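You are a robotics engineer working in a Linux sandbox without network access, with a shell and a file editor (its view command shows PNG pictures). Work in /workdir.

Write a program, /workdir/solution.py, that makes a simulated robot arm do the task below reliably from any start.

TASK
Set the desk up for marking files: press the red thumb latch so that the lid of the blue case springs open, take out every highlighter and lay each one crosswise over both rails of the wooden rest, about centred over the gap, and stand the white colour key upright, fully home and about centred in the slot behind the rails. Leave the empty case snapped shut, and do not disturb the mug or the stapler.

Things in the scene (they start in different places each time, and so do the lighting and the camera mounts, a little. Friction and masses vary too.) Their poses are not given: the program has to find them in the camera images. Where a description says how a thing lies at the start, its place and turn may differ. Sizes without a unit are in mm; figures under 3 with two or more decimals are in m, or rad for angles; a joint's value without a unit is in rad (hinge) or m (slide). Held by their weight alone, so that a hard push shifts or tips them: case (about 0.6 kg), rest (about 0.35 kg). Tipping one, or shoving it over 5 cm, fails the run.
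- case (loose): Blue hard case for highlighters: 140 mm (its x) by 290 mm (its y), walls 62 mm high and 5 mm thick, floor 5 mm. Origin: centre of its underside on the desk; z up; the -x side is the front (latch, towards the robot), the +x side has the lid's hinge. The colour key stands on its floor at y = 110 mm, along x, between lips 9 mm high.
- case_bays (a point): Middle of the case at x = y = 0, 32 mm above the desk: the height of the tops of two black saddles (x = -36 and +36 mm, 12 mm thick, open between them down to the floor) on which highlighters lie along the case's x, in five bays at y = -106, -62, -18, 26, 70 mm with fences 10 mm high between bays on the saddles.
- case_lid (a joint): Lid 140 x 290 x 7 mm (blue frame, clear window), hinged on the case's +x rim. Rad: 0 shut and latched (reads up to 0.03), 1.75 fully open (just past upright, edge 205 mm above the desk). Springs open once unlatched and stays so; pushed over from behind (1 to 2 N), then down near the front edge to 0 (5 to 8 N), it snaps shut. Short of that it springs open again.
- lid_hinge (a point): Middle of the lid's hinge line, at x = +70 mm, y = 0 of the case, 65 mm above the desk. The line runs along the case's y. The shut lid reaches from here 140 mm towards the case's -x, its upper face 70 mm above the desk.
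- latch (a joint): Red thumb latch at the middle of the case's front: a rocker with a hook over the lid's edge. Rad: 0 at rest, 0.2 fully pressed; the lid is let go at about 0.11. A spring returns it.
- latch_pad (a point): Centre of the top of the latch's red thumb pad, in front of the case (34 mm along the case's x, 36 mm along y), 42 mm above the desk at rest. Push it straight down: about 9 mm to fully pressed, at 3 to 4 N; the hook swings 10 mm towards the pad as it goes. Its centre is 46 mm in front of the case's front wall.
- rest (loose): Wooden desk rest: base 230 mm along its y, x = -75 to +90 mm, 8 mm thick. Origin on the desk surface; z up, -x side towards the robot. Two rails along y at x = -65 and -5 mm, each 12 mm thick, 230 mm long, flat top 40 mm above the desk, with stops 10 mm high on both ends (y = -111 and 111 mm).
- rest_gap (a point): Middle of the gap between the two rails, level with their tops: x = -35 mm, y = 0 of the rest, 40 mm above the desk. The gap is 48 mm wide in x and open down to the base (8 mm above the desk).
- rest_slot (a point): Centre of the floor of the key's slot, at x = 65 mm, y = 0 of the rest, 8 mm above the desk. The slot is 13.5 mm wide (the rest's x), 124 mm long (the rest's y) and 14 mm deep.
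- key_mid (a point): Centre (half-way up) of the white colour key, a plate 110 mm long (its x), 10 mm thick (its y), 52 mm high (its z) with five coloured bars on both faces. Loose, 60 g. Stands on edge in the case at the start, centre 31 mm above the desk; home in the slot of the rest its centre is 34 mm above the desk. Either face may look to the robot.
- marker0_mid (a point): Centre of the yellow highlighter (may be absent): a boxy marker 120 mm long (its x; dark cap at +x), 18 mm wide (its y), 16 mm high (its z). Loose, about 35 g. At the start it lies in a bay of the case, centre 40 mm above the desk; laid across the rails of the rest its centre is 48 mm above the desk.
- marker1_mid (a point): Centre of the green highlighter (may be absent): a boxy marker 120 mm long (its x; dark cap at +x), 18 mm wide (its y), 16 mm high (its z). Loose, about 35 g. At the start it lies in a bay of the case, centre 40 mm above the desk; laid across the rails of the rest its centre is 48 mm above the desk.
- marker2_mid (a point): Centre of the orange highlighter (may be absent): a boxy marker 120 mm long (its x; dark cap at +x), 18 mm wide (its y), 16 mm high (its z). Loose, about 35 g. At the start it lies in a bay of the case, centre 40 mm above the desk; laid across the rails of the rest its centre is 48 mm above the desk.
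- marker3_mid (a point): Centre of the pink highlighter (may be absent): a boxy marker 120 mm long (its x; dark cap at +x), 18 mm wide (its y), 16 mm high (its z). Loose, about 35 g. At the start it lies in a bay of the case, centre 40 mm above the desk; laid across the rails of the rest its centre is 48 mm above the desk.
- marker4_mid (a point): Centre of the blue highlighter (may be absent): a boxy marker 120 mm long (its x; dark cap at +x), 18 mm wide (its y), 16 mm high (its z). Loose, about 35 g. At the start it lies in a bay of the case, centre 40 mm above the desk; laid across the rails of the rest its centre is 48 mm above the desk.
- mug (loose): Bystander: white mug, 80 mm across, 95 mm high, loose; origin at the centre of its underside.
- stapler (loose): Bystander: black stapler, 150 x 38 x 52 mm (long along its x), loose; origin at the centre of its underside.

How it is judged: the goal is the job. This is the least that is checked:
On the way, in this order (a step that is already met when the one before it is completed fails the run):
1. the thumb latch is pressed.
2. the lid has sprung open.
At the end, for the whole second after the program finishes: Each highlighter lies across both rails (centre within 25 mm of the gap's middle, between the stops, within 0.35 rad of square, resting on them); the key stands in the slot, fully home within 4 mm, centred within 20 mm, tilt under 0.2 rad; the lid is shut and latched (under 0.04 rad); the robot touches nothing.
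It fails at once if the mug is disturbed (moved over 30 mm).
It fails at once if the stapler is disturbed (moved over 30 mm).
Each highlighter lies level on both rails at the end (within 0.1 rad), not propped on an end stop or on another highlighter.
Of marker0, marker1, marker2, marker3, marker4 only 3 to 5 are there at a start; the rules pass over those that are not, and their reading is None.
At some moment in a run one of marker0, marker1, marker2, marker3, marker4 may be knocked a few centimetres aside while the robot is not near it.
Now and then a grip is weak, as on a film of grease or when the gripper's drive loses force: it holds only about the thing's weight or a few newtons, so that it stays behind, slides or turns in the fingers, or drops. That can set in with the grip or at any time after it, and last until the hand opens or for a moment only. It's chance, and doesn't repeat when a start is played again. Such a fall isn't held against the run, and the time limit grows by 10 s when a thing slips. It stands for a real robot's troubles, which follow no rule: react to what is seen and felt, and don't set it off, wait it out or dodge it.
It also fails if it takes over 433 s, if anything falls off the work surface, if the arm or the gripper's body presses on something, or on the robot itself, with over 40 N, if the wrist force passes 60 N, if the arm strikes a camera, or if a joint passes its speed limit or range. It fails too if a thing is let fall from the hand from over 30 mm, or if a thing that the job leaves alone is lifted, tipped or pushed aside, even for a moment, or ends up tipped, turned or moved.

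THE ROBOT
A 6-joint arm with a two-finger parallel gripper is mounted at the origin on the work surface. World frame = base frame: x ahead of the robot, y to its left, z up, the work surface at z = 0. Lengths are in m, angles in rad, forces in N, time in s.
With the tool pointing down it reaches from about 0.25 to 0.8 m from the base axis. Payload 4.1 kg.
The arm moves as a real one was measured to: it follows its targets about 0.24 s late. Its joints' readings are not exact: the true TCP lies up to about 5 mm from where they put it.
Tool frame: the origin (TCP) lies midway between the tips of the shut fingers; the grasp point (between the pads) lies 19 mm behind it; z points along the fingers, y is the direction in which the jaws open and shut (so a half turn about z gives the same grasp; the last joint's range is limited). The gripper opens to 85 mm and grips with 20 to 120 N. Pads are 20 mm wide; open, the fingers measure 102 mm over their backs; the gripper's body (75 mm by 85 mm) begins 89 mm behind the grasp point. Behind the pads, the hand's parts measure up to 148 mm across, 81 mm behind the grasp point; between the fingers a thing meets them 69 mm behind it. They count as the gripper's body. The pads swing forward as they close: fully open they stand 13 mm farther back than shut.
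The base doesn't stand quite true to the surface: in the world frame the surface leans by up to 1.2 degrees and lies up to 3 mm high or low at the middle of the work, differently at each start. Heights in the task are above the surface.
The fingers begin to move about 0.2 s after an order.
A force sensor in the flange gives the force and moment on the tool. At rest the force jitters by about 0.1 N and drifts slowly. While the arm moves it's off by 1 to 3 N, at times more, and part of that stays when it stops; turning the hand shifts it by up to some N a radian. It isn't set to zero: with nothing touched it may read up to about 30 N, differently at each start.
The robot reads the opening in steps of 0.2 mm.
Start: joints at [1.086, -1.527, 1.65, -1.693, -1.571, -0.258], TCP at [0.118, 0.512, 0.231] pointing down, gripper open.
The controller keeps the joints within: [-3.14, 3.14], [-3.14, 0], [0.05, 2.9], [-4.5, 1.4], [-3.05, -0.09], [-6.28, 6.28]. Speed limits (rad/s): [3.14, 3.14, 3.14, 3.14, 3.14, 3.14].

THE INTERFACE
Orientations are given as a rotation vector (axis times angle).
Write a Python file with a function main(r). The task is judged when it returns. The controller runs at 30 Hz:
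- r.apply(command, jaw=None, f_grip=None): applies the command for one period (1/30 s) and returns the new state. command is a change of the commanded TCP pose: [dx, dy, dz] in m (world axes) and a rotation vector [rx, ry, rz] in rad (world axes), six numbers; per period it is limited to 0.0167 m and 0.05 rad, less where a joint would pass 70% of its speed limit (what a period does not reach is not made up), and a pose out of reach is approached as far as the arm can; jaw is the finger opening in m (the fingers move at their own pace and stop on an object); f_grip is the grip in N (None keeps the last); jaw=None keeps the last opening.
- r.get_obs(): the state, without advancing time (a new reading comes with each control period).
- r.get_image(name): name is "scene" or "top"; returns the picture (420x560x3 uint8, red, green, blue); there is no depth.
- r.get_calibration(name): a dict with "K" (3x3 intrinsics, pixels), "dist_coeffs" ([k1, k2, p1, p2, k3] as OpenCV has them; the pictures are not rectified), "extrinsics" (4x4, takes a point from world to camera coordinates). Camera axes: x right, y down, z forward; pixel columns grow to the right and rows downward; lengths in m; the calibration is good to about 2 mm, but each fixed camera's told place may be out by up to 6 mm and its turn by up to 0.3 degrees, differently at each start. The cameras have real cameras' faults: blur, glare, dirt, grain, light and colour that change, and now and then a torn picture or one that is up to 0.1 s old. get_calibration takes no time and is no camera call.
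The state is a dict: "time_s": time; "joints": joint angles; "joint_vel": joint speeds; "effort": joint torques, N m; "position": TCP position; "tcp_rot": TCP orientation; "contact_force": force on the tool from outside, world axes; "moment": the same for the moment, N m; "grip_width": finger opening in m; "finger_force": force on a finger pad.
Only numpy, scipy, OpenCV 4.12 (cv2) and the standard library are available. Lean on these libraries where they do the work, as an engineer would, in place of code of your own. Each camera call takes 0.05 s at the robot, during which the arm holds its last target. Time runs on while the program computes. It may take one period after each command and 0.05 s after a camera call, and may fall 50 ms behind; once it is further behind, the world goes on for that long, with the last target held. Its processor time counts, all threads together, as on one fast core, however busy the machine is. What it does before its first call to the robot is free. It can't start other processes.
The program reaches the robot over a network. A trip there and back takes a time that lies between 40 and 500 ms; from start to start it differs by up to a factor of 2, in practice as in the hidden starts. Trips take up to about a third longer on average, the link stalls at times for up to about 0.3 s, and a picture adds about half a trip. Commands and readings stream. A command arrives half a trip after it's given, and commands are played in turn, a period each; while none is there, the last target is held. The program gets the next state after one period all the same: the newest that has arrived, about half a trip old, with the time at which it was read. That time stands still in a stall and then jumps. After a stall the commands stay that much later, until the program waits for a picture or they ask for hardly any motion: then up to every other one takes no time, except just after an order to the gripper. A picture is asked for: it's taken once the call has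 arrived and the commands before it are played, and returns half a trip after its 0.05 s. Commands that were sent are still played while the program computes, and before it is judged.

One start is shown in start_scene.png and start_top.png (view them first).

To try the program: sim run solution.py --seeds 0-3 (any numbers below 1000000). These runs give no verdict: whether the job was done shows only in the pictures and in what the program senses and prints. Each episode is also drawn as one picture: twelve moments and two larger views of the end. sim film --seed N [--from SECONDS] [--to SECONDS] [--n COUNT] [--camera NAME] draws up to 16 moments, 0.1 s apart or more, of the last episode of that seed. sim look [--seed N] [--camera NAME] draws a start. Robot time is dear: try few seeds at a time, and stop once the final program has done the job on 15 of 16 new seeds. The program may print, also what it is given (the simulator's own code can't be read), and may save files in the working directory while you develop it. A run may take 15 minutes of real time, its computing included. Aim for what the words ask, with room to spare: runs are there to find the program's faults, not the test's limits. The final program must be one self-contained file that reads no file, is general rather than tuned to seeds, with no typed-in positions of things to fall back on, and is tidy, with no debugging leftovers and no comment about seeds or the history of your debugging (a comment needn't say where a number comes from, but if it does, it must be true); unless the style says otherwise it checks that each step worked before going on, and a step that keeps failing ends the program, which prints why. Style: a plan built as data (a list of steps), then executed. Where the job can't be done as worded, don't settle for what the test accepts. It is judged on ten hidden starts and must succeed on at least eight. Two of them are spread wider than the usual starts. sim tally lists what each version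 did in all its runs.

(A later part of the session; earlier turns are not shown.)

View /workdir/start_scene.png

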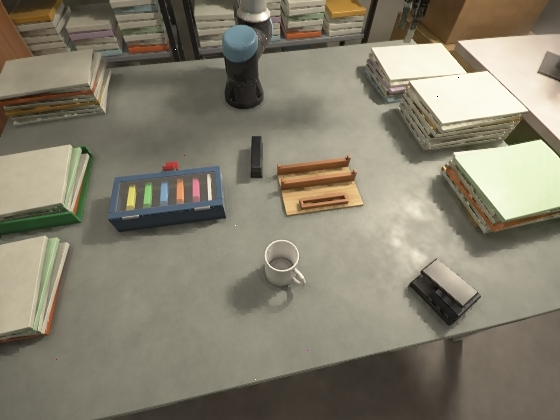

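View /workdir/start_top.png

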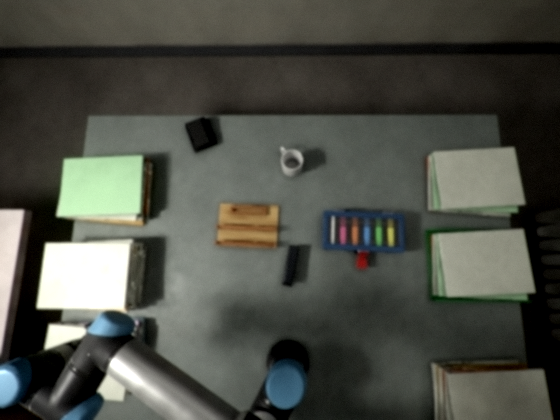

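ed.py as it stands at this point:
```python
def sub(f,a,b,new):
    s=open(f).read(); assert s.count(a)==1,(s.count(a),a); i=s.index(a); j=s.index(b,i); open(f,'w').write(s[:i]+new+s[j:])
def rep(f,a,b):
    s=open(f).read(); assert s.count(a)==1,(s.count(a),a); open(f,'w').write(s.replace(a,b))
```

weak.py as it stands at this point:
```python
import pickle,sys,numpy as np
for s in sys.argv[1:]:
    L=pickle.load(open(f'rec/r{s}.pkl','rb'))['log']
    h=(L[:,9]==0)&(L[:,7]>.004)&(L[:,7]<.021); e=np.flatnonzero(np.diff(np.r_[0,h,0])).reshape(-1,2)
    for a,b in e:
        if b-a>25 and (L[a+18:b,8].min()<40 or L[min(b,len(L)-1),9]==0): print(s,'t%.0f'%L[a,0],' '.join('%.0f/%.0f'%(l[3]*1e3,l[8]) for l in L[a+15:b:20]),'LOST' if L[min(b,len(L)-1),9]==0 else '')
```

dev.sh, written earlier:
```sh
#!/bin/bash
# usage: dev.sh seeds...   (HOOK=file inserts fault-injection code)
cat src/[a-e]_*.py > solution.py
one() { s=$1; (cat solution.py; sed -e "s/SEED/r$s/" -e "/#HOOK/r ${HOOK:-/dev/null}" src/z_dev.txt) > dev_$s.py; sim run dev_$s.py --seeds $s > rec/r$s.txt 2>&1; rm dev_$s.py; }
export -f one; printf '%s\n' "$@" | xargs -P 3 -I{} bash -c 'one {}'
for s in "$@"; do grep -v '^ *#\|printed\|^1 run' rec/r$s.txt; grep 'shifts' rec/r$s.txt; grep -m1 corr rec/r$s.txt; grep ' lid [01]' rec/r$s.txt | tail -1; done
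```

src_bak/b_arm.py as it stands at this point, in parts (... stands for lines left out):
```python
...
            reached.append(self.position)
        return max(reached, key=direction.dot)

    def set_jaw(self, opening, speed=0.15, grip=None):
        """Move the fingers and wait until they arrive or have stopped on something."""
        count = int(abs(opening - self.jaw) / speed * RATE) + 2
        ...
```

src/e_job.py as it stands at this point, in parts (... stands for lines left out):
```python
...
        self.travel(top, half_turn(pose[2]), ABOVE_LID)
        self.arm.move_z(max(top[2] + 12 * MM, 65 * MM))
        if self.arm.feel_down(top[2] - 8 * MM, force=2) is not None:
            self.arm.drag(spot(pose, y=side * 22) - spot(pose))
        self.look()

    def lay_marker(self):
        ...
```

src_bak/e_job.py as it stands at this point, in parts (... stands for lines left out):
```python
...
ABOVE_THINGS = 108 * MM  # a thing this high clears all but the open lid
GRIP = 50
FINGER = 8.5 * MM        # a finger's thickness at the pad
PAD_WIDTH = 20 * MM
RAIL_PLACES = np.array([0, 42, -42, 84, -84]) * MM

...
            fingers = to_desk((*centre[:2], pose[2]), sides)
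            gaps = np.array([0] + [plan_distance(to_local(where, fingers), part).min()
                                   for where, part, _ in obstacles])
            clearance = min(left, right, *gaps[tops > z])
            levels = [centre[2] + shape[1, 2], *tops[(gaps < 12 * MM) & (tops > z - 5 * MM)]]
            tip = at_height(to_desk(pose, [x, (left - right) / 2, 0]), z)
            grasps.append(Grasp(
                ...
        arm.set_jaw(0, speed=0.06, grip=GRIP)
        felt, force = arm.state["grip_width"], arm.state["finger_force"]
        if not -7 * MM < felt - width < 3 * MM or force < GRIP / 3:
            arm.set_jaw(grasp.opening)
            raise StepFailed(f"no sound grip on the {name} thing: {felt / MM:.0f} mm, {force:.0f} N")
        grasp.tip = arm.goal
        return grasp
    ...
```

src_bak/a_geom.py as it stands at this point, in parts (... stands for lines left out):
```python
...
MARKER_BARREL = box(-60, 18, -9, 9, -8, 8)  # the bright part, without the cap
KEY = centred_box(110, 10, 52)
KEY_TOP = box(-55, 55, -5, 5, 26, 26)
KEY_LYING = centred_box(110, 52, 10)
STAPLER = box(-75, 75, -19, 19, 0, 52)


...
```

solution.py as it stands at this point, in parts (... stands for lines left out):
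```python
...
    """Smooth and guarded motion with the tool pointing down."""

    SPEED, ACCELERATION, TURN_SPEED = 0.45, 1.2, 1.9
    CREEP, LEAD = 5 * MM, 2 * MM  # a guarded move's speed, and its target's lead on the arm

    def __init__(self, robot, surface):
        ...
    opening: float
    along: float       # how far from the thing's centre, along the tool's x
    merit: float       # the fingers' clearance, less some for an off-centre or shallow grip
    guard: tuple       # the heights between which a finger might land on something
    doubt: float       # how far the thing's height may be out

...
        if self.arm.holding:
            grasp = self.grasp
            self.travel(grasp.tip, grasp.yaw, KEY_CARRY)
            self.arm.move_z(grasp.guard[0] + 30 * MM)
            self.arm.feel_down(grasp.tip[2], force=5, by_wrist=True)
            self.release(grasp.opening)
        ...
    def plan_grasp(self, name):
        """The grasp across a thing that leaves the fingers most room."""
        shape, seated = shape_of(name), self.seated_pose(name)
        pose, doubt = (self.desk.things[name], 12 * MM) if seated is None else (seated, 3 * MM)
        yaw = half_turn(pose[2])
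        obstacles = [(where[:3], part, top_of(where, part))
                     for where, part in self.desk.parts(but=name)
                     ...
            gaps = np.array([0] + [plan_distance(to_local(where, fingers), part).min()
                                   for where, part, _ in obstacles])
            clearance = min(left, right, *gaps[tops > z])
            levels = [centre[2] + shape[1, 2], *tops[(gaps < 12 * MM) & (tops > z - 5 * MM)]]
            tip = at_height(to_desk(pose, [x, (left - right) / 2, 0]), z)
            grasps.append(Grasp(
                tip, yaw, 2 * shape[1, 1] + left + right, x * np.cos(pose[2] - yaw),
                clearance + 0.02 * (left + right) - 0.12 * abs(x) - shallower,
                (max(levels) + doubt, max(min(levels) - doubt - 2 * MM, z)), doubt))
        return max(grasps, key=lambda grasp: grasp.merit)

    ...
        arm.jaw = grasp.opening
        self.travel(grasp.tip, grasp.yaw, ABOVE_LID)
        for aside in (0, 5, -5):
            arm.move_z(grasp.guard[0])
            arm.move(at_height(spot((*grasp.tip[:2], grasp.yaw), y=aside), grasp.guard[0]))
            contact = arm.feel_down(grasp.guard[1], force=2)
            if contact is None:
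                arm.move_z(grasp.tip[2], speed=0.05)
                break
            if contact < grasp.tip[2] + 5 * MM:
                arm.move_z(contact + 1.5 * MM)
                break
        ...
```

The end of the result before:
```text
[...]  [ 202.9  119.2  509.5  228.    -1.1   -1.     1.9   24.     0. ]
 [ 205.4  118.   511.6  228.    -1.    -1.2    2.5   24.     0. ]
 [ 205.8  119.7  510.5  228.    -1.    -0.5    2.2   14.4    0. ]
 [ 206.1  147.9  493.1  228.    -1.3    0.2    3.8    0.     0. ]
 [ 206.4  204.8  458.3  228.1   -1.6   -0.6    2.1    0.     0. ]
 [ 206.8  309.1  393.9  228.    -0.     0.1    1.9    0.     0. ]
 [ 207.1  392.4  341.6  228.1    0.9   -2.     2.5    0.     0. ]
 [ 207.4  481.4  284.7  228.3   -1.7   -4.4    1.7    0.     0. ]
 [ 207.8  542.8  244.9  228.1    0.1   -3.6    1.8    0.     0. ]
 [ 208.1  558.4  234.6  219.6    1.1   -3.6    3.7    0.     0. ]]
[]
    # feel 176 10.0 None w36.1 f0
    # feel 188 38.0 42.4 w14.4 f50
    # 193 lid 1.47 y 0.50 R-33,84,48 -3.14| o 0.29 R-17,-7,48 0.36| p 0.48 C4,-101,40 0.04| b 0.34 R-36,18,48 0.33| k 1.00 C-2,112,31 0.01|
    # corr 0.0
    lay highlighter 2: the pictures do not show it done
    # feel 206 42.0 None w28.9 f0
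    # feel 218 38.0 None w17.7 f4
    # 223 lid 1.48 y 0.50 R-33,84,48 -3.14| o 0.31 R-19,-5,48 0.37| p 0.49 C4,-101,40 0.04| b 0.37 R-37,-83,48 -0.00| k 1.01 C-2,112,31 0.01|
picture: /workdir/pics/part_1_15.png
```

```bash
cd /workdir; cat > hook_jam2.txt <<'E'
    c0=Job.carry
    def carry(s,name,*a):
        p=spot(s.desk.case,0,94.5,62); c0(s,name,p,s.desk.case[2],.09); s.arm.move_z(p[2]); s.arm.settle(); s.arm.set_jaw(.021); s.look()
        for dz in (0,.0006):
            if dz:
                Arm.drag=lambda a,sh:(a.move_z(a.goal[2]-dz-.0003),a.pause(.5),a.move(a.goal+sh,speed=.015),a.pause(.7))
            n=len(log); s.drag_clear(name); L=np.array(log[n:]); L=L[L[:,3]<.06]; print((L[::10]*[1,1e3,1e3,1e3,1,1,1,1e3,1,1])[:,:9])
        raise SystemExit
    Job.carry=carry
E
HOOK=hook_jam2.txt ./dev.sh 15 >/dev/null; tail -55 rec/r15.txt
```

```text
seed 15: stopped at 125.12 s: the program stopped with an error, or used up its computing time (125.12 s, 11.72 s of it while the program computed)
  peaks (forces smoothed over 0.04 s; joint_speed as a share of its limit): {'wrist_N': 27.12, 'joint_speed': 0.54}
  printed:
    # feel 12 52.0 72.1 w-0.0 f2
    # feel 32 22.0 32.0 w0.0 f5
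    # feel 38 15.0 22.5 w0.0 f3
    # feel 46 11.5 None w59.9 f0
    # shifts [array([ 0.5, -2.8,  0. ]), array([-3.1,  0.5,  0. ])] [ 441.2  287.8 -182.7] [ 433.6 -191.1  -63.4]
    # feel 64 32.0 34.6 w-0.0 f5
    # 68 lid 1.28 C[ 2.7 -0.2 -2.7]
    # 68 lid 1.28 y 0.39 C5,-62,40 -0.01| g 0.30 C4,-104,40 0.02| (o 0.001) (p 0.012) b 0.26 C4,-18,40 -0.00| k 0.85 C-1,110,31 -0.01|
    # feel 80 43.0 None w36.1 f0
    # 90 lid 1.29 y 0.38 C2,-62,40 -0.01| g 0.30 C4,-104,40 0.02| b 0.21 C7,93,50 -0.00| k 0.91 C-2,110,31 -0.01|
    # feel 99 50.0 58.4 w-0.0 f3
    # 107 lid 1.29 y 0.38 C2,-62,40 -0.01| g 0.30 C4,-104,40 0.02| b 0.21 C7,93,50 -0.01| k 0.90 C-2,110,31 -0.02|
    [[ 98.8 466.3 371.1  60.    0.4  -3.3   2.2   0.    0. ]
     [ 99.1 466.3 371.2  58.7   0.3  -3.2   2.6   0.    0. ]
     [ 99.5 466.7 371.4  58.2  -3.4  -4.8  16.3  -0.    6.7]
     [ 99.8 466.5 371.2  58.5   0.5  -3.6   2.9   0.    0.3]
     [100.2 466.4 371.2  58.9   0.7  -3.7   2.4   0.    0. ]
     [100.5 466.3 371.1  58.8   0.6  -3.7   2.3   0.    0. ]
     [100.8 466.2 370.6  58.8   1.1  -3.8   2.3   0.    0. ]
     [101.2 465.8 368.2  58.7   0.7  -3.3   3.1   0.    0. ]
     [101.5 465.3 365.5  58.6   0.2  -2.7   2.    0.    0. ]
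     [101.8 464.8 362.9  58.6  -0.4  -2.6   2.4   0.    0. ]
     [102.2 464.3 360.3  58.5   0.2  -3.4   1.9   0.    0. ]
     [102.5 463.8 357.8  58.4  -0.5  -2.8   2.3   0.    0. ]
     [102.8 463.3 355.2  58.4   0.5  -3.3   2.1   0.    0. ]
     [103.1 462.8 352.5  58.3  -0.1  -3.7   2.5   0.    0. ]
     [103.4 462.3 350.3  58.2   0.3  -3.2   1.5   0.    0. ]
     [103.8 462.2 349.6  58.2   0.1  -2.8   1.7   0.    0. ]]
    # feel 116 50.0 58.5 w-0.0 f2
    # 123 lid 1.29 y 0.38 C2,-62,40 -0.01| g 0.30 C5,-104,40 0.02| b 0.26 C-1,71,40 -0.01| k 0.84 C-1,110,31 -0.01|
    [[115.4 466.4 371.1  59.9  -0.1  -3.3   3.1   0.    0. ]
     [115.7 466.3 371.1  58.5  -0.5  -3.7   2.5   0.    0.1]
     [116.  466.7 371.3  58.2  -4.5  -5.1  16.6  -0.    7.2]
     [116.4 466.7 371.3  58.4  -0.8  -3.4   7.5  -0.    2.8]
     [116.7 466.6 371.3  58.4  -0.8  -3.4   7.3  -0.    2.7]
     [117.  466.6 370.6  58.4  -0.4  -1.5   7.2   0.    2.7]
     [117.4 466.2 368.1  58.8  -1.   -1.9  11.7   0.    4.6]
     [117.7 465.5 364.4  58.9  -1.3  -3.7  13.5  -0.    5.3]
     [118.  464.3 359.3  58.3   0.5  -3.4   3.1  -0.    0.4]
     [118.4 463.5 356.7  57.9   0.3  -3.4   1.9   0.    0. ]
     [118.7 462.7 352.9  57.9   1.4  -3.5   1.9  -0.    0. ]
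     [119.  462.2 350.3  57.8   0.4  -3.1   1.7  -0.    0. ]
     [119.3 462.1 349.6  57.9  -0.5  -3.2   1.7   0.    0. ]
     [119.7 462.  349.5  57.9  -0.6  -3.1   1.6   0.    0. ]]
seed 15 drawn, picture: /workdir/pics/film_51_15.png
1 run
```

```bash
cd /workdir; python3 - <<'E'
from ed import *
G='src/a_geom.py';A='src/b_arm.py'; D='src/d_desk.py'; V='src/c_view.py'; J='src/e_job.py'
sub(A,"    def drag(","    def set_jaw","")
rep(J,"            self.arm.drag(spot(pose, y=side * 22) - spot(pose))\n","""            self.arm.move_z(self.arm.goal[2] - MM)
            self.arm.pause(0.4)
            self.arm.move(self.arm.goal + spot(pose, y=side * 24) - spot(pose), speed=0.015)
""")
rep(J,"            levels = [centre","""            flanks = np.array([spot((*centre[:2], pose[2]), y=side * (shape[1, 1] / MM + 2))
                               for side in (-1, 1)])
            if any(top > z and plan_distance(to_local(where, flanks), part).min() < 2 * MM
                   for where, part, top in obstacles):  # something else would be gripped with it
                clearance = min(clearance, -3 * MM)
            levels = [centre""")
rep(J,"clearance = min(left, right, *gaps[tops > z])","flare = 0.25 * np.maximum(tops - z - PAD_LENGTH, 0)  # the fingers widen above the pads\n            clearance = min(left, right, *(gaps - flare)[tops > z])")
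rep(J,"PAD_WIDTH = 20 * MM","PAD_WIDTH, PAD_LENGTH = 20 * MM, 38 * MM")
rep(J,"            arm.set_jaw(grasp.opening)\n","            self.balked[name] += int(felt > width)\n            arm.set_jaw(grasp.opening)\n")
rep(G,"KEY_LYING = centred_box(110, 52, 10)\n","")
E
sed -i '/DRAG/d' hook_jam.txt; echo "    wrap(Job,'drag_clear',lambda s,v,n:print('DRAG',n,T()))" >> hook_jam.txt
cat > hook_key.txt <<'E'
    Job.markers_laid=lambda s,n=5:True
    st=dict(n=0,at=None); c0=Job.carry
    def carry(s,name,*a):
        st['n']+=1; st['at']={1:len(log)+16,2:len(log)+215}.get(st['n'])
        return c0(s,name,*a)
    Job.carry=carry
    def drop(s,v,*a,**k):
        if st['at']==len(log): s.jaw=.012; print('INJECT drop',T(),s.goal[2])
        if st['at']==len(log)-10: s.jaw=0
    wrap(Arm,'tick',drop)
E
python3 weak.py 0 1 2 5 7 8 9 10 11 14 20 22 | grep -v '108/5.* 108/.*$' | cut -c1-150
(HOOK=hook_jam.txt ./dev.sh 20 > o1.txt &  sleep 3; HOOK=hook_key.txt ./dev.sh 3 17 > o2.txt; wait); cat o1.txt; cut -c1-60,125-200 rec/r3.txt rec/r17.txt
```

```text
0 t119 34/14 79/14 108/14 108/14 108/14 108/14 108/14 72/14 53/14 52/14 49/14 47/14 44/15 41/14 39/14 
1 t73 34/1 LOST
1 t141 34/49 73/49 108/49 108/49 108/15 108/15 107/15 55/15 53/15 51/15 48/15 45/15 42/15 40/15 
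2 t255 25/51 32/50 110/50 133/50 133/56 134/56 134/56 133/56 133/56 102/56 75/56 75/56 73/56 70/56 68/56 66/56 63/56 61/56 59/56 56/56 54/56 52/56 50/
5 t207 42/5 91/4 108/4 108/4 108/4 89/4 62/4 61/4 58/4 55/4 53/4 50/4 47/4 44/4 42/4 39/5 
5 t295 25/51 42/51 123/51 133/9 133/8 133/8 133/8 133/8 86/8 75/8 74/8 72/8 69/8 66/8 63/8 60/8 58/8 55/8 52/8 49/8 46/8 43/8 40/8 37/8 35/8 32/8 29/8
11 t131 34/49 77/49 108/49 108/49 109/49 108/49 108/7 61/7 57/7 55/7 53/7 50/7 47/7 45/7 42/7 39/8 
14 t118 34/10 57/10 107/10 108/10 108/10 
14 t169 34/49 59/49 107/49 108/49 108/14 108/14 108/14 104/14 58/14 57/14 55/14 53/14 50/14 48/14 46/14 44/14 42/14 40/15 
seed 20: ran (399.18 s, 26.83 s of it while the program computed)
  peaks (forces smoothed over 0.04 s; joint_speed as a share of its limit): {'wrist_N': 24.56, 'joint_speed': 0.57}
    INJECT jam 98
    lay highlighter 1: the blue thing slipped out of the fingers
    INJECT jam 123
    lay highlighter 1: the yellow thing slipped out of the fingers
    DRAG blue 179
    DRAG yellow 239
    lay highlighter 3: the yellow thing slipped out of the fingers
    lay highlighter 3: the yellow thing slipped out of the fingers
    Done: highlighters yellow, green, blue laid, key in the slot, case shut.
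seed 20 drawn, picture: /workdir/pics/film_52_20.png
    # shifts [array([ 4.5, -5.9,  0. ]), array([  1.5, -11.3,   0. ])] [ 482.2 -225.1    5.6] [478.9 238.6 192.3]
    # corr 2.6
    # 395 lid 0.93 y 0.60 R-37,-43,48 -0.03| g 0.64 R-32,2,48 -0.00| b 0.37 R-31,45,48 -0.02| k 0.65 R65,0,36 1.57| C[-0.2 -0.2  0.1]
seed 3: stopped at 115.11 s: the force at the wrist passed 6
  peaks (forces smoothed over 0.04 s; joint_speed as a share
  printed:
    # feel 16 52.0 65.0 w-0.0 f3
    # feel 33 22.0 42.2 w0.0 f3
    # feel 38 15.0 24.7 w0.0 f3
    # feel 46 11.5 None w59.9 f0
    # shifts [array([ 2.7, -2.4,  0. ]), array([ -0. , -11.8
    # feel 67 32.0 33.5 w-0.0 f5
    # 72 lid 1.52 C[ 2.6 -0.4  3.5]
    # 72 lid 1.52 y 0.44 C-2,-103,40 0.02| (g 0.016) o 0.36 .83 C3,112,31 0.02|
    # feel 90 43.0 None w24.0 f0
    INJECT drop 93 0.07654620586025546
    stand the key in the slot: the key thing slipped out of 
    # 100 lid 1.50 y 0.45 C-2,-103,40 0.01| o 0.37 C2,74,40 3,31 0.01|
    # feel 114 43.0 None w24.0 f0
seed 3 drawn, picture: /workdir/pics/film_53_3.png
1 run
seed 17: ran (159.82 s, 14.63 s of it while the program comp
  peaks (forces smoothed over 0.04 s; joint_speed as a share
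  printed:
    # feel 12 52.0 74.9 w-0.0 f3
    # feel 33 22.0 32.5 w0.0 f3
    # feel 39 15.0 22.5 w0.0 f2
    # feel 48 11.5 None w59.9 f0
    # shifts [array([ 3.5, -3.1,  0. ]), array([-7. ,  1.1, 
    # feel 68 32.0 34.2 w-0.0 f5
    # 73 lid 1.40 C[3.1 0.4 1.6]
    # 73 lid 1.40 y 0.38 C-2,27,40 0.01| g 0.46 C0,71,40 0.018,40 -0.00| k 0.88 C2,110,31 -0.00|
    # feel 90 43.0 None w28.0 f0
    INJECT drop 93 0.07654620586025544
    stand the key in the slot: the key thing slipped out of 
    # 98 lid 1.40 y 0.37 C-2,27,40 0.02| g 0.46 C1,70,40 0.08,40 -0.00| k 0.89 C-9,110,31 -0.00|
    # feel 112 43.0 None w28.0 f0
    # held [ 65. -60.  57.  65.  50.  57.] exp z 55.0
    INJECT drop 122 0.075
    # feel 128 24.0 60.1 w0.0 f3
    stand the key in the slot: the key thing slipped out of 
    # 133 lid 1.42 y 0.37 C-2,27,40 0.01| g 0.45 C1,71,40 0.18,40 0.01| k 0.71 R65,2,34 1.57|
    # feel 150 70.0 None w0.0 f0
    # 155 lid 0.96 y 0.26 C15,27,40 -0.01| g 0.31 C14,71,40 7,-18,40 -0.00| k 0.68 R65,2,34 1.57|
    Done: highlighters yellow, green, orange, pink, blue lai
seed 17 drawn, picture: /workdir/pics/film_54_17.png
1 run
```

```bash
cd /workdir; grep ' lid ' rec/r3.txt; sed -n '/DRAG yellow/,/held/p' rec/r20.txt | cut -c1-130; sim film --seed 3 --from 92.5 --to 115.1 --n 4; python3 -c "
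import cv2,glob,os
f=max(glob.glob('pics/part_*_3.png'),key=os.path.getmtime); print(cv2.imread(f).shape)
im=cv2.imread('pics/film_53_3.png')[675:,600:]; cv2.imwrite('b.png',cv2.resize(im[110:290,80:320],None,fx=4,fy=4,interpolation=cv2.INTER_CUBIC))"
```

View /workdir/b.png

```text
    # 72 lid 1.52 C[ 2.6 -0.4  3.5]
    # 72 lid 1.52 y 0.44 C-2,-103,40 0.02| (g 0.016) o 0.36 C2,74,40 0.02| p 0.44 C3,29,40 0.02| b 0.32 C-0,-57,40 0.03| k 0.83 C3,112,31 0.02|
    # 100 lid 1.50 y 0.45 C-2,-103,40 0.01| o 0.37 C2,74,40 0.02| p 0.45 C3,29,40 0.02| b 0.33 C-0,-57,40 0.03| k 0.74 C2,113,31 0.01|
    DRAG yellow 239
    # feel 254 2.0 None w31.9 f0
    lay highlighter 3: the yellow thing slipped out of the fingers
    # 262 lid 1.45 y 0.59 C-9,182,8 0.00| g 0.67 R-31,3,48 -0.01| b 0.38 R-31,45,48 -0.01| k 1.24 C1,110,31 0.00| C[-0.2 -0.2  0.1
    # feel 291 2.0 None w36.1 f0
    lay highlighter 3: the yellow thing slipped out of the fingers
    # 299 lid 1.40 y 0.55 C-9,182,8 0.05| g 0.62 R-31,3,48 0.00| b 0.36 R-31,45,48 -0.01| k 1.19 C2,110,31 0.01| C[-0.2 -0.2  0.1]
    # feel 314 2.0 None w31.9 f0
    # feel 327 38.0 42.2 w14.4 f49
    # 332 lid 1.48 y 0.63 R-37,-43,48 -0.02| g 0.67 R-31,2,48 -0.01| b 0.39 R-31,45,48 -0.02| k 1.11 C-0,110,31 0.01| C[-0.2 -0.2 
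    # corr -0.2
    # feel 343 52.0 None w28.0 f0
    # held [ 65. -55.  55.  65.  55.  55.] exp z 55.0
picture: /workdir/pics/part_2_3.png
(900, 1200, 3)
```

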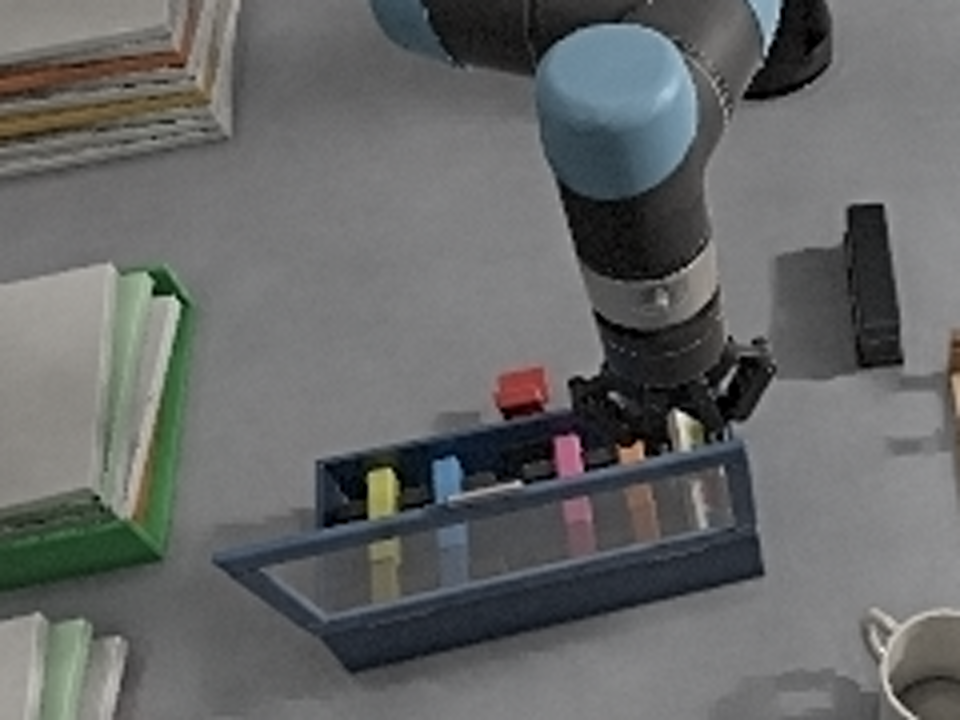

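```bash
cd /workdir; python3 weak.py 20; python3 - <<'E'
from ed import *
J='src/e_job.py'
rep(J,"    guard: tuple       # the heights between which a finger might land on something","    guard: float       # the height below which a finger might land on something")
rep(J,"            levels = [centre[2] + shape[1, 2], *tops[(gaps < 12 * MM) & (tops > z - 5 * MM)]]\n","            highest = max(centre[2] + shape[1, 2], *tops[gaps < 12 * MM])\n")
rep(J,"(max(levels) + doubt, max(min(levels) - doubt - 2 * MM, z)), doubt))","highest + doubt, doubt))")
rep(J,"        pose, doubt = (self.desk.things[name], 12 * MM) if seated is None else (seated, 3 * MM)\n","""        pose = self.desk.things[name] if seated is None else seated
        doubt = (13 if seated is None or name in self.handled else 3) * MM
""")
sub(J,"            arm.move_z(grasp.guard[0])\n","            if contact < grasp.tip",'''            arm.move_z(grasp.guard)
            arm.move(at_height(spot((*grasp.tip[:2], grasp.yaw), y=aside), grasp.guard))
            contact = arm.feel_down(grasp.tip[2] + MM, force=2)
            if contact is None:
                break
''')
rep(J,"grasp.guard[0]","grasp.guard")
rep('src/b_arm.py',"5 * MM, 2 * MM","5 * MM, 2.2 * MM")
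E
cat src/[a-e]_*.py > solution.py; sed -n '/^# Direction of each/,$p' solution.py
```

```text
20 t255 2/1 LOST
20 t292 2/1 LOST
# Direction of each highlighter's colour in the plane (red - green, green - blue).
HUES = {"yellow": 1.62, "green": 2.36, "orange": 0.52, "pink": -0.45, "blue": -2.40}
FAINTEST = 0.045  # the least match that counts as seeing a thing


def detail(picture):
    """The fine colour detail of a picture, which changes little with the light."""
    log = np.log(picture + 0.15)
    log -= 0.85 * log.mean(-1, keepdims=True)
    return np.tanh(30 * (cv2.GaussianBlur(log, (0, 0), 0.8) - cv2.GaussianBlur(log, (0, 0), 2.5)))


def likeness(picture, name):
    """Per pixel, how strongly a picture shows the colour of the named thing."""
    red, green, blue = cv2.split(picture)
    if name == "key":
        return np.minimum(np.minimum(red, green), blue)
    chroma, hue = cv2.cartToPolar(red - green, green - blue)
    return chroma * np.exp(14 * (np.cos(hue - HUES[name]) - 1))


def outline_contrast(view, image, part, pose):
    """Mean step in an image from just outside to just inside a box's silhouette."""
    corners = view.project(to_desk(pose, grid(*part.T).reshape(-1, 3)))
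    hull = cv2.convexHull(corners.astype(np.float32))[:, 0]
    sides = np.roll(hull, -1, axis=0) - hull
    lengths = np.linalg.norm(sides, axis=1)
    inward = sides[:, ::-1] * [-1, 1] / lengths[:, None]
    rim = hull + np.linspace(0.04, 0.96, 12)[:, None, None] * sides
    steps = (sample(image, rim + inward) - sample(image, rim - inward)).mean(0)
    return np.average(steps, weights=np.sqrt(lengths))


class Desk:
    """Where everything is, as last seen and felt."""

    def __init__(self, robot):
        self.robot = robot
        self.surface = Surface()
        self.views = {name: View(robot.get_calibration(name), self.surface)
                      for name in ("scene", "top")}
        self.sharp = self.views["scene"]
        self.case = self.rest = self.stapler = None
        self.things = {}      # name of a highlighter, or "key": its pose, seen or expected
        self.unseen = set()   # the things that the latest pictures did not show
        self.backdrops = {}   # view: its picture without the loose things
        self.backdrop_poses = []

    def photograph(self, frames=1, names=("scene", "top")):
        for name in names:
            self.views[name].develop([self.robot.get_image(name) for _ in range(frames)])

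    # The case, the rest and the stapler

    def locate_fixtures(self, felt_rest=None, felt_wall=None):
        """Find the case and the rest, and make both views agree with what the arm has felt.

        felt_rest is a pose of the rest that is exact in yaw and across the slot;
        felt_wall is a point on one of the case's two short walls.
        """
        seen = np.array([[view.find_case(), view.find_rest()] for view in self.views.values()])
        apart = seen[0] - seen[1]
        if np.any(abs(apart) > [45 * MM, 30 * MM, 0.15]):
            raise StepFailed("the cameras disagree on where the case and the rest are")
        if felt_rest is None:  # in the top view the rails' shadows blur the rest's x
            self.case, self.rest = seen[0] - np.array([apart[0, 0], apart[:, 1].mean(), 0]) / 2
            return
        case, rest = seen[0]
        wall = to_local(case, felt_wall)[1]
        error = np.linalg.solve(
            [frame(felt_rest)[0][:2, 0], frame(case)[0][:2, 1]],
            [to_local(felt_rest, spot(rest))[0], np.copysign(CASE_SHUT[1, 1], wall) - wall])
        self.case, self.rest = seen[0] - [*error, 0]
        self.rest[2] = felt_rest[2]
        for view, (case, _) in zip(self.views.values(), seen):
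            view.shift[0] += at_height(case - self.case, 0)

    def correct_at_rest(self, error):
        """Take out an error that both views have at the rest and not at the case."""
        share = np.polyfit([self.case[1], self.rest[1]], [0, 1], 1)
        for view in self.views.values():
            view.shift += np.outer(share[::-1], error)
        for pose in [self.rest, self.backdrop_poses[1], self.stapler, *self.things.values()]:
            pose[:2] -= error[:2] * np.polyval(share, pose[1])

    def locate_stapler(self):
        dark = sum(-np.log(view.from_above(view.picture, 35 * MM).max(-1).clip(0.2, 1))
                   for view in self.views.values())
        dark[plan_distance(to_local(self.case, at_height(DESK_CELLS, 0)), CASE_SHUT) < 20 * MM] = 0
        self.stapler, _ = match_outline(dark, STAPLER, np.arange(0, np.pi, 0.08), 16 * MM)

    def track_fixtures(self):
        """Follow the case and the rest if they have been nudged."""
        self.case = self.tracked(self.case, self.backdrop_poses[0], [CASE_SHUT, LATCH_PAD])
        self.rest = self.tracked(self.rest, self.backdrop_poses[1], [REST_BASE, SLOT_BLOCK])

    def tracked(self, pose, backdrop_pose, solids):
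        """The pose at which a fixture's edges look as they do in the backdrops."""
        patches = []
        for view, backdrop in self.backdrops.items():
            points, _ = visible_edges(solids, [], to_local(pose, view.eye))
            points = points[points[:, 2] < 50 * MM]  # these look the same, lid up or down
            points = points + grid([-2, 2], [-2, 2], [0]).reshape(-1, 1, 3) * MM
            before = sample(detail(backdrop), view.project(to_desk(backdrop_pose, points)))
            patches.append((view, points, before, detail(view.picture)))

        def score(trial):
            return np.mean([
                np.corrcoef(before.ravel(),
                            sample(now, view.project(to_desk(trial, points))).ravel())[0, 1]
                for view, points, before, now in patches])
        shifts = np.arange(-20, 21, 5) * MM
        start = max(pose + grid(shifts, shifts, [0]).reshape(-1, 3), key=score)
        new, _ = maximise(score, start, np.array([2 * MM, 2 * MM, 0.02]))
        return new if np.any(abs(new - pose) > [1.2 * MM, 2 * MM, 0.015]) else pose

    def raised_lid(self):
        return np.r_[spot(self.case, HINGE_X)[:2], self.case[2], HINGE_Z * MM, LID_OPEN]

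    def lid_is_open(self):
        return self.raised_lid_contrast() > 1.11

    def raised_lid_contrast(self):
        """How much better the lid's frame fits the pictures fully open than beside that."""
        pose = self.raised_lid()
        ratios = []
        for view in self.views.values():
            score = view.edge_scorer(LID_FRAME, [], pose)
            near = score(*[pose + [0, 0, 0, 0, d] for d in np.linspace(-0.04, 0.04, 5)])
            beside = score(*[pose + [0, 0, 0, 0, d] for d in np.linspace(-0.4, 0.4, 17)])
            ratios.append(near.max() / np.median(beside))
        return np.mean(ratios)

    def fixed_parts(self):
        """(pose, box) of everything but the loose things and the lid."""
        return ([(self.case, part) for part in CASE_WALLS + CASE_FITTINGS + [LATCH_PAD, LATCH_HOOK]]
                + [(self.rest, part) for part in REST_PARTS] + [(self.stapler, STAPLER)])

    # Loose things

    def loose_parts(self, but):
        return [(pose, shape_of(name))
                for name, pose in self.things.items() if name != but and name not in self.unseen]

    def parts(self, but):
        return self.fixed_parts() + self.loose_parts(but)

    def resting(self, places, shape, supports):
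        """Poses for places (x, y, yaw): as low as the shape can lie there on the supports."""
        half_length, half_width, half_height = shape[1]
        cells = places[:, :2].mean(0) + grid(*[np.arange(-130, 131, 2) * MM] * 2)
        relief = np.zeros(cells.shape[:2], np.float32)
        for where, part in supports:
            if plan_distance(to_local(where[:3], spot(places.mean(0))), part) < 130 * MM:
                under = plan_distance(to_local(where[:3], at_height(cells, 0)), part) < 0
                relief[under] = np.maximum(relief[under], top_of(where, part))
        poses = np.c_[places, np.zeros((len(places), 2))]
        along = np.linspace(-0.88, 0.88, 27) * half_length
        sole = to_desk_each(poses, grid([-0.5, 0.5], along, [0]).reshape(-1, 3)[:, [1, 0, 2]]
                            * [1, half_width, 1])
        ground = sample(relief, (sole[..., 1::-1] - cells[0, 0, ::-1]) / (2 * MM))
        ground = ground.reshape(len(poses), 2, -1).max(1, keepdims=True)
        pitches = np.linspace(-0.8, 0.8, 33)[:, None]
        within = abs(along) <= half_length * np.cos(pitches)
        heights = ((ground + along * np.tan(pitches)) * within + half_height / np.cos(pitches)).max(-1)
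        poses[:, 3], poses[:, 4] = heights.min(1), pitches[heights.argmin(1), 0]
        return poses

    def evidence(self, name):
        """Per view, an image of where the thing's colour shows that the backdrop lacks."""
        images = {}
        for view, backdrop in self.backdrops.items():
            new = np.maximum(likeness(view.picture, name) - likeness(backdrop, name), 0)
            broad = cv2.morphologyEx(cv2.blur(new, (3, 3)), cv2.MORPH_OPEN, np.ones((17, 17)))
            images[view] = np.maximum(new - broad, 0)
        return images

    @staticmethod
    def match(evidence, shape, poses, spacing):
        """How well poses explain the evidence in both views together."""
        first, second = (view.match(image, shape, poses, spacing) + 0.03
                         for view, image in evidence.items())
        return np.sqrt(first * second) - 0.03

    def seats(self, name):
        """Sets of poses at which a thing is put away in the case or the slot."""
        slides = np.arange(-8, 9, 2) if name == "key" else np.arange(-4, 5, 2)
        ys, z = ([KEY_SEAT_Y], 31) if name == "key" else (BAYS_Y, 40)
        seats = [[[*spot(self.case, x, y)[:2], self.case[2], z * MM, 0] for x in slides for y in ys]]
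        if name == "key":
            seats.append([[*spot(self.rest, SLOT_X, y)[:2], self.rest[2] + np.pi / 2, z * MM, pitch]
                          for y in range(-16, 17, 4)
                          for z, pitch in ((34, 0), (41, 0.13), (41, -0.13), (48, 0))])
        return [np.array(poses) for poses in seats]

    def search(self, name, shape):
        """The best (score, pose) for a thing: in a seat, about where expected, or anywhere."""
        evidence = self.evidence(name)
        matches = []
        for z in np.array([4, 22, 40]) * MM + shape[1, 2] * (1 if shape is MARKER else 2):
            first, second = (view.from_above(image, z) + 0.02 for view, image in evidence.items())
            matches.append(match_outline(np.sqrt(first * second), shape,
                                         np.arange(0, np.pi, 0.16), 12 * MM))
        found = max(matches, key=lambda match: match[1])[0]
        expected = self.things.get(name, self.case)
        starts = [found, found + [0, 0, np.pi]] if shape is MARKER else [found]
        if np.linalg.norm(found[:2] - expected[:2]) > 25 * MM:
            starts.append(expected[:3])

        nudges = grid(np.arange(-40, 41, 5) * MM, np.arange(-12, 13, 4) * MM,
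                      np.arange(-2, 3) * 0.07).reshape(-1, 3)
        fixed = self.fixed_parts()
        candidates = [(poses, 1.08) for poses in self.seats(name)]
        for start in starts:
            places = to_desk(start, nudges) + [0, 0, start[2]]
            poses = self.resting(places, shape, fixed)
            piled = self.resting(places, shape, self.parts(but=name))
            poses = np.vstack([poses, piled[piled[:, 3] > poses[:, 3] + MM]])
            candidates.append((poses, np.where(abs(poses[:, 4]) < 0.03, 1, 0.97)))
        fits = []
        for poses, odds in candidates:  # odds favour the likelier ways of lying
            scores = odds * self.match(evidence, shape, poses, 6 * MM)
            scores *= 1 + 0.02 * np.cos(poses[:, 2] - expected[2])
            best = poses[scores.argmax()]
            edges = self.sharp.edge_scorer([shape], [], best)(best)
            fits.append((scores.max() * edges ** 0.4, best))
        pose = max(fits, key=lambda fit: fit[0])[1]
        place, score = maximise(
            lambda place: self.match(evidence, shape, np.r_[place, pose[3:]][None], 3 * MM)[0],
            pose[:3], np.array([3 * MM, 3 * MM, 0.04]))
        return score, np.r_[place, pose[3:]]

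    def search_all(self, names):
        lid = [(self.raised_lid(), part) for part in LID_FRAME] if self.lid_is_open() else []
        for view in self.views.values():
            view.draw_depth(self.fixed_parts() + lid)
        return {name: self.search(name, shape_of(name)) for name in names}

    def take_stock(self):
        """Find what the case holds. Of two colours seen at one place, the fainter is a fringe."""
        found = self.search_all([*HUES, "key"])
        self.things = {
            name: pose for name, (score, pose) in found.items()
            if score > FAINTEST and not any(
                clearer > 2 * score and abs(to_local(other, spot(pose))[1]) < 13 * MM
                for clearer, other in found.values())}

    def locate_things(self):
        self.unseen.clear()
        for name, (score, pose) in self.search_all(list(self.things)).items():
            if score > FAINTEST:
                self.things[name] = pose
            else:
                self.unseen.add(name)
        key, home = self.things.get("key"), self.key_home()
        if key is not None and np.allclose(to_local(home, spot(key)), 0, atol=[25 * MM, 8 * MM, 20 * MM]):
            self.things["key"] = self.upright_key(home, np.arange(-3, 19, 3))

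    def key_home(self):
        return np.r_[spot(self.rest, SLOT_X)[:2], self.rest[2] + np.pi / 2, 34 * MM, 0]

    def upright_key(self, pose, rises):
        """The pose of a key that is in the plane of the given one, higher by one of rises (mm).

        It is taken to be level at the given height unless the picture clearly says otherwise.
        """
        view = self.sharp
        edges = view.edge_scorer([KEY], [], pose)
        white = self.evidence("key")[view].clip(0, 0.6)
        grey = view.picture.min(-1) / (view.picture.max(-1) + 0.1)

        def moved(offset):
            along, up, pitch = (*offset, 0, 0)[:3]
            return pose + [*along * frame(pose)[0][:2, 0], 0, up, pitch]

        def score(offset):
            trial = moved(offset)
            showing = KEY.copy()
            showing[0, 2] = np.clip(SLOT_BLOCK[1, 2] - trial[3], KEY[0, 2], 0)
            return (edges(trial) + 0.2 * outline_contrast(view, white, KEY_TOP, trial)
                    + outline_contrast(view, grey, showing, trial))
        slides = np.arange(-24, 25, 3) * MM
        offsets = grid(slides, rises * MM, np.arange(-10, 11) * 0.06).reshape(-1, 3)
        likely = offsets[np.argsort(-edges(*map(moved, offsets)))[:200]]
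        free, free_score = maximise(score, max(likely, key=score), np.array([2 * MM, 2 * MM, 0.03]))
        level = max(grid(np.arange(-24, 25) * MM, np.arange(-2, 3, 2) * MM).reshape(-1, 2), key=score)
        return moved(free if free_score > 1.15 * score(level) else level)

    def take_backdrops(self):
< truncated lines 292-455 >
...the lid over from behind along its arc, then press it home beside the hook."""
        arm, case = self.arm, self.desk.case
        y = -np.copysign(32, case[1])
        arm.jaw = 0
        self.travel(spot(case, 124, y), case[2], ABOVE_LID)
        arm.move_z(185 * MM)
        arm.settle()
        arc = [spot(case, HINGE_X - radius * np.cos(angle) + 5 * np.sin(angle) + 10, y,
                    HINGE_Z + radius * np.sin(angle) + 5 * np.cos(angle))
               for angle, radius in np.linspace((1.65, 120), (0.1, 128), 25)]
        arm.move(*arc, speed=0.09)
        arm.feel_down(70 * MM, force=25, by_wrist=True)
        arm.pause(0.3)
        arm.move_z(90 * MM, speed=0.04)
        self.look()

    # Picking up

    def plan_grasp(self, name):
        """The grasp across a thing that leaves the fingers most room."""
        shape, seated = shape_of(name), self.seated_pose(name)
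        pose = self.desk.things[name] if seated is None else seated
        doubt = (13 if seated is None or name in self.handled else 3) * MM
        yaw = half_turn(pose[2])
        obstacles = [(where[:3], part, top_of(where, part))
                     for where, part in self.desk.parts(but=name)
                     if plan_distance(to_local(where[:3], spot(pose)), part) < 90 * MM]
        tops = np.array([0] + [top for *_, top in obstacles])
        pad = grid(np.linspace(-0.5, 0.5, 5) * PAD_WIDTH, [0, FINGER / 2, FINGER], [0]).reshape(-1, 3)
        grasps = []
        choices = grid(np.arange(-36, 37, 9), [2, 5, 9], [2, 5, 9], [0, 6]).reshape(-1, 4) * MM
        for x, left, right, shallower in choices:
            centre = to_desk(pose, [x, 0, 0])
            z = max(centre[2] - 6 * MM + shallower, 2 * MM)
            sides = np.vstack([pad + [0, shape[1, 1] + left, 0], -pad - [0, shape[1, 1] + right, 0]])
            fingers = to_desk((*centre[:2], pose[2]), sides)
            gaps = np.array([0] + [plan_distance(to_local(where, fingers), part).min()
                                   for where, part, _ in obstacles])
            flare = 0.25 * np.maximum(tops - z - PAD_LENGTH, 0)  # the fingers widen above the pads
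            clearance = min(left, right, *(gaps - flare)[tops > z])
            flanks = np.array([spot((*centre[:2], pose[2]), y=side * (shape[1, 1] / MM + 2))
                               for side in (-1, 1)])
            if any(top > z and plan_distance(to_local(where, flanks), part).min() < 2 * MM
                   for where, part, top in obstacles):  # something else would be gripped with it
                clearance = min(clearance, -3 * MM)
            highest = max(centre[2] + shape[1, 2], *tops[gaps < 12 * MM])
            tip = at_height(to_desk(pose, [x, (left - right) / 2, 0]), z)
            grasps.append(Grasp(
                tip, yaw, 2 * shape[1, 1] + left + right, x * np.cos(pose[2] - yaw),
                clearance + 0.02 * (left + right) - 0.12 * abs(x) - shallower,
                highest + doubt, doubt))
        return max(grasps, key=lambda grasp: grasp.merit)

    def seated_pose(self, name):
        """If a thing lies in a seat of the case, its pose as the seat dictates it; else None."""
        pose, case = self.desk.things[name], self.desk.case
        x, y, z = to_local(case, spot(pose)) / MM
        skew = half_turn(pose[2] - case[2])
        seats, height = ([KEY_SEAT_Y], 31) if name == "key" else (BAYS_Y, 40)
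        for seat in seats:
            if abs(x) < 14 and abs(y - seat) < 8 and abs(z - height) < 1 and abs(skew) < 0.13:
                return np.r_[spot(case, np.clip(x, -5, 5), seat)[:2], pose[2] - skew, height * MM, 0]
        return None

    def pick(self, name):
        """Grip a thing. Returns the grasp as it was made."""
        arm, grasp = self.arm, self.plan_grasp(name)
        width = 2 * shape_of(name)[1, 1]
        arm.jaw = grasp.opening
        self.travel(grasp.tip, grasp.yaw, ABOVE_LID)
        for aside in (0, 5, -5):
            arm.move_z(grasp.guard)
            arm.move(at_height(spot((*grasp.tip[:2], grasp.yaw), y=aside), grasp.guard))
            contact = arm.feel_down(grasp.tip[2] + MM, force=2)
            if contact is None:
                break
            if contact < grasp.tip[2] + 5 * MM:
                arm.move_z(contact + 1.5 * MM)
                break
        else:
            self.balked[name] += 1
            raise StepFailed(f"the fingers found no room beside the {name} thing")
        arm.settle()
        arm.set_jaw(0, speed=0.06, grip=GRIP)
        felt, force = arm.state["grip_width"], arm.state["finger_force"]
        if arm.holding:
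            self.handled.add(name)
        elif (name not in self.handled and name != "key" and len(self.markers()) > 3
              and self.seated_pose(name) is not None):
            del self.desk.things[name]  # the bay is empty: it was only a glint
        if not -7 * MM < felt - width < 3 * MM or force < GRIP / 3:
            self.balked[name] += int(felt > width)
            arm.set_jaw(grasp.opening)
            raise StepFailed(f"no sound grip on the {name} thing: {felt / MM:.0f} mm, {force:.0f} N")
        grasp.tip, self.grasp = arm.goal, grasp
        return grasp

    def carry(self, name, point, yaw, height):
        self.arm.move_z(height, speed=0.15)
        self.arm.settle()
        self.check_hold(name)
        self.travel(point, yaw, height)
        self.arm.settle()
        self.check_hold(name)

    def check_hold(self, name):
        if not self.arm.holding:
            raise StepFailed(f"the {name} thing slipped out of the fingers")

    def release(self, opening):
        self.arm.set_jaw(opening, speed=0.05)
        self.arm.move_z(self.arm.goal[2] + 30 * MM, speed=0.1)

    # The highlighters

    def markers(self):
        return [name for name in self.desk.things if name != "key"]

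    def rail_crossings(self, name):
        """The rest's y at the two ends of a highlighter."""
        ends = to_desk(self.desk.things[name], [[-55 * MM, 0, 0], [55 * MM, 0, 0]])
        return to_local(self.desk.rest, ends)[:, 1]

    def is_on_rails(self, name):
        pose, rest = self.desk.things[name], self.desk.rest
        return (name not in self.desk.unseen
                and abs(to_local(rest, spot(pose))[0] - GAP_X * MM) < 15 * MM
                and abs(half_turn(pose[2] - rest[2])) < 0.2
                and abs(self.rail_crossings(name)).max() < 97 * MM
                and abs(pose[3] - 48 * MM) < 2 * MM)

    def is_laid(self, name):
        """Whether a highlighter lies well across both rails, clear of the stops and the others."""
        return self.is_on_rails(name) and all(
            abs(np.mean(self.rail_crossings(name) - self.rail_crossings(other))) > 15 * MM
            for other in self.markers() if other != name and self.is_on_rails(other))

    def markers_laid(self, count=len(HUES)):
        return sum(map(self.is_laid, self.markers())) >= min(count, len(self.markers()))

    def free_place(self, name):
        """The rest's y for a highlighter: a regular place if one is free, else the widest gap."""
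        places = np.r_[RAIL_PLACES, np.arange(-88, 89, 2) * MM]
        lines = to_desk(self.desk.rest, grid((GAP_X + np.arange(-60, 61, 10)) * MM, places, [0]))
        room = np.full(len(places), 27 * MM)
        for pose, part in self.desk.loose_parts(but=name):
            if top_of(pose, part) > 36 * MM:
                room = np.minimum(room, plan_distance(to_local(pose[:3], lines), part).min((0, 2)))
        return places[room.argmax()]

    def drag_clear(self, name):
        """Draw a highlighter by its top away from whatever leaves the fingers no room."""
        pose = self.desk.things[name]
        obstacles = [(where[:3], part) for where, part in self.desk.parts(but=name)
                     if top_of(where, part) > pose[3]]

        def room(side):
            beside = np.array([spot(pose, x, side * y) for x in (-40, 0, 40) for y in (14, 24)])
            return np.min([plan_distance(to_local(where, beside), part)
                           for where, part in obstacles], axis=0, initial=1).sum()
        side = max((-1, 1), key=room)
        top = spot(pose, 0, side * 7, 8)
        self.arm.jaw = 0
        self.travel(top, half_turn(pose[2]), ABOVE_LID)
        self.arm.move_z(max(top[2] + 12 * MM, 65 * MM))
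        if self.arm.feel_down(top[2] - 8 * MM, force=2) is not None:
            self.arm.move_z(self.arm.goal[2] - MM)
            self.arm.pause(0.4)
            self.arm.move(self.arm.goal + spot(pose, y=side * 24) - spot(pose), speed=0.015)
        self.look()

    def lay_marker(self):
        """Lay one more highlighter on the rails, first any that is in the way there."""
        arm, desk = self.arm, self.desk

        def urgency(name):
            pose = desk.things[name]
            on_rest = plan_distance(to_local(desk.rest, spot(pose)), REST_BASE) < 20 * MM
            merit = self.plan_grasp(name).merit
            return -self.balked[name], merit > 0, on_rest, merit + 0.2 * pose[3]
        waiting = [n for n in self.markers() if not self.is_laid(n) and n not in desk.unseen]
        if not waiting:
            raise StepFailed("a highlighter is nowhere to be seen")
        name = max(waiting, key=urgency)
        if self.plan_grasp(name).merit < (3 if self.balked[name] else -2) * MM:
            self.drag_clear(name)
        pose, y = desk.things[name], self.free_place(name)
        grasp = self.pick(name)
        laid = np.r_[spot(desk.rest, GAP_X, y / MM)[:2], pose[2] - grasp.yaw + desk.rest[2], 48 * MM, 0]
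        self.carry(name, spot(desk.rest, GAP_X + grasp.along / MM, y / MM), desk.rest[2],
                   ABOVE_THINGS + 90 * MM * abs(np.sin(pose[4])))
        touchdown = grasp.tip[2] + laid[3] - pose[3] + 36 * MM * abs(np.tan(pose[4]))
        arm.move_z(max(touchdown + grasp.doubt + 8 * MM, 57 * MM))  # it may slide or drop meanwhile
        arm.feel_down(38 * MM, force=3, by_wrist=True)
        desk.things[name] = laid
        self.check_hold(name)
        self.release(26 * MM)
        self.just_laid = name, laid.copy()
        self.look()

    # The key

    def key_is_home(self):
        key = self.desk.things["key"]
        offset = to_local(self.desk.key_home(), spot(key))
        return ("key" not in self.desk.unseen and abs(key[4]) < 0.06
                and np.all(abs(offset) < np.array([11, 3, 6]) * MM) and offset[2] < 3 * MM)

    def see_held_key(self, above_tip):
        """The two bottom corners of the key in the hand, whose centre should be so far above the TCP."""
        self.arm.settle()
        self.desk.photograph(names=["scene"])
        x, y, z = spot((*self.arm.goal[:2], self.arm.yaw, self.arm.goal[2]), -self.grasp.along / MM)
        held = self.desk.upright_key(np.array([x, y, self.arm.yaw, z + above_tip, 0]),
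                                     np.arange(-27, 10, 3))
        self.arm.tick()
        self.check_hold("key")
        return np.array([spot(held, end, 0, -26) for end in (-55, 55)])

    def stand_key(self):
        """Hold the key over the slot, see how it sits in the fingers, and feel it in."""
        arm, desk = self.arm, self.desk
        home, rim = desk.key_home(), SLOT_BLOCK[1, 2]
        grasp = self.pick("key")
        above_tip = desk.things["key"][3] - grasp.tip[2]
        bottom = home[3] - above_tip
        self.carry("key", spot(home, grasp.along / MM), home[2], KEY_CARRY)
        arm.move_z(75 * MM)
        corners = self.see_held_key(above_tip)
        for across in (0, 2, -2, 4, -4):
            aim = arm.goal + spot(home, y=across) - corners.mean(0)
            arm.move(at_height(aim, arm.goal[2]))
            contact = arm.feel_down(max(bottom - 4 * MM, rim + 2 * MM), force=5, by_wrist=True)
            self.check_hold("key")
            if contact is None or contact < bottom + 4 * MM:
                break
            arm.move_z(contact + 3 * MM)
            corners = self.see_held_key(above_tip)
            if corners[:, 2].min() < rim - 4 * MM:  # it has slid or turned, and is in all the same
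                break
        else:
            raise StepFailed("the key does not go into the slot")
        desk.things["key"] = home
        self.release(24 * MM)
        self.look()

    # The whole

    def all_set_out(self):
        return self.markers_laid() and self.key_is_home()

    def put_right(self):
        if self.markers_laid():
            self.stand_key()
        else:
            self.lay_marker()


# ---------------------------------------------------------------- the plan

@dataclass
class Step:
    name: str
    act: Callable             # raises StepFailed when it notices that it has gone wrong
    done: Callable = None     # the goal, if a look at the desk can tell it; else act's own checks
    recover: Callable = None  # run after a try that went wrong
    tries: int = 3


def build_plan(job):
    return [
        Step("find the case and the rest", job.find_fixtures),
        Step("touch the lid", partial(job.feel_height, "case", (-55, 45, 70), 18)),
        Step("touch the case's side", job.feel_wall),
        Step("touch the front rail", partial(job.feel_height, "rest", (-65, 0, 40), 18)),
        Step("touch the slot's block", partial(job.feel_height, "rest", (SLOT_X, 0, 22), 7)),
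        Step("feel for the slot", job.feel_slot),
        Step("press the latch", job.press_latch, job.desk.lid_is_open, job.recover),
        Step("see what is in the case", job.count_contents),
        *[Step(f"lay highlighter {n}", job.lay_marker, partial(job.markers_laid, n), job.recover, 5)
          for n in range(1, len(HUES) + 1)],
        Step("stand the key in the slot", job.stand_key, job.key_is_home, job.recover, 4),
        Step("check the rest before shutting", job.put_right, job.all_set_out, job.recover, 4),
        Step("shut the lid", job.shut_lid, lambda: not job.desk.lid_is_open(), job.recover),
        Step("check the rest at the end", job.put_right, job.all_set_out, job.recover, 4),
    ]


def run_step(step):
    """Try a step until it is done; raises StepFailed if it keeps failing."""
    if step.done and step.done():
        return
    for _ in range(step.tries):
        try:
            step.act()
            if not step.done or step.done():
                return
            print(f"{step.name}: the pictures do not show it done")
        except StepFailed as error:
            print(f"{step.name}: {error}")
            if step.recover:
                step.recover()
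                if step.done():
                    return
    raise StepFailed(f"it failed {step.tries} times, for the reasons above")


def main(r):
    cv2.setNumThreads(1)
    job = Job(r)
    for step in build_plan(job):
        try:
            run_step(step)
        except StepFailed as error:
            print(f"Stopped at '{step.name}': {error}.")
            return
    print(f"Done: highlighters {', '.join(job.markers())} laid, key in the slot, case shut.")
```

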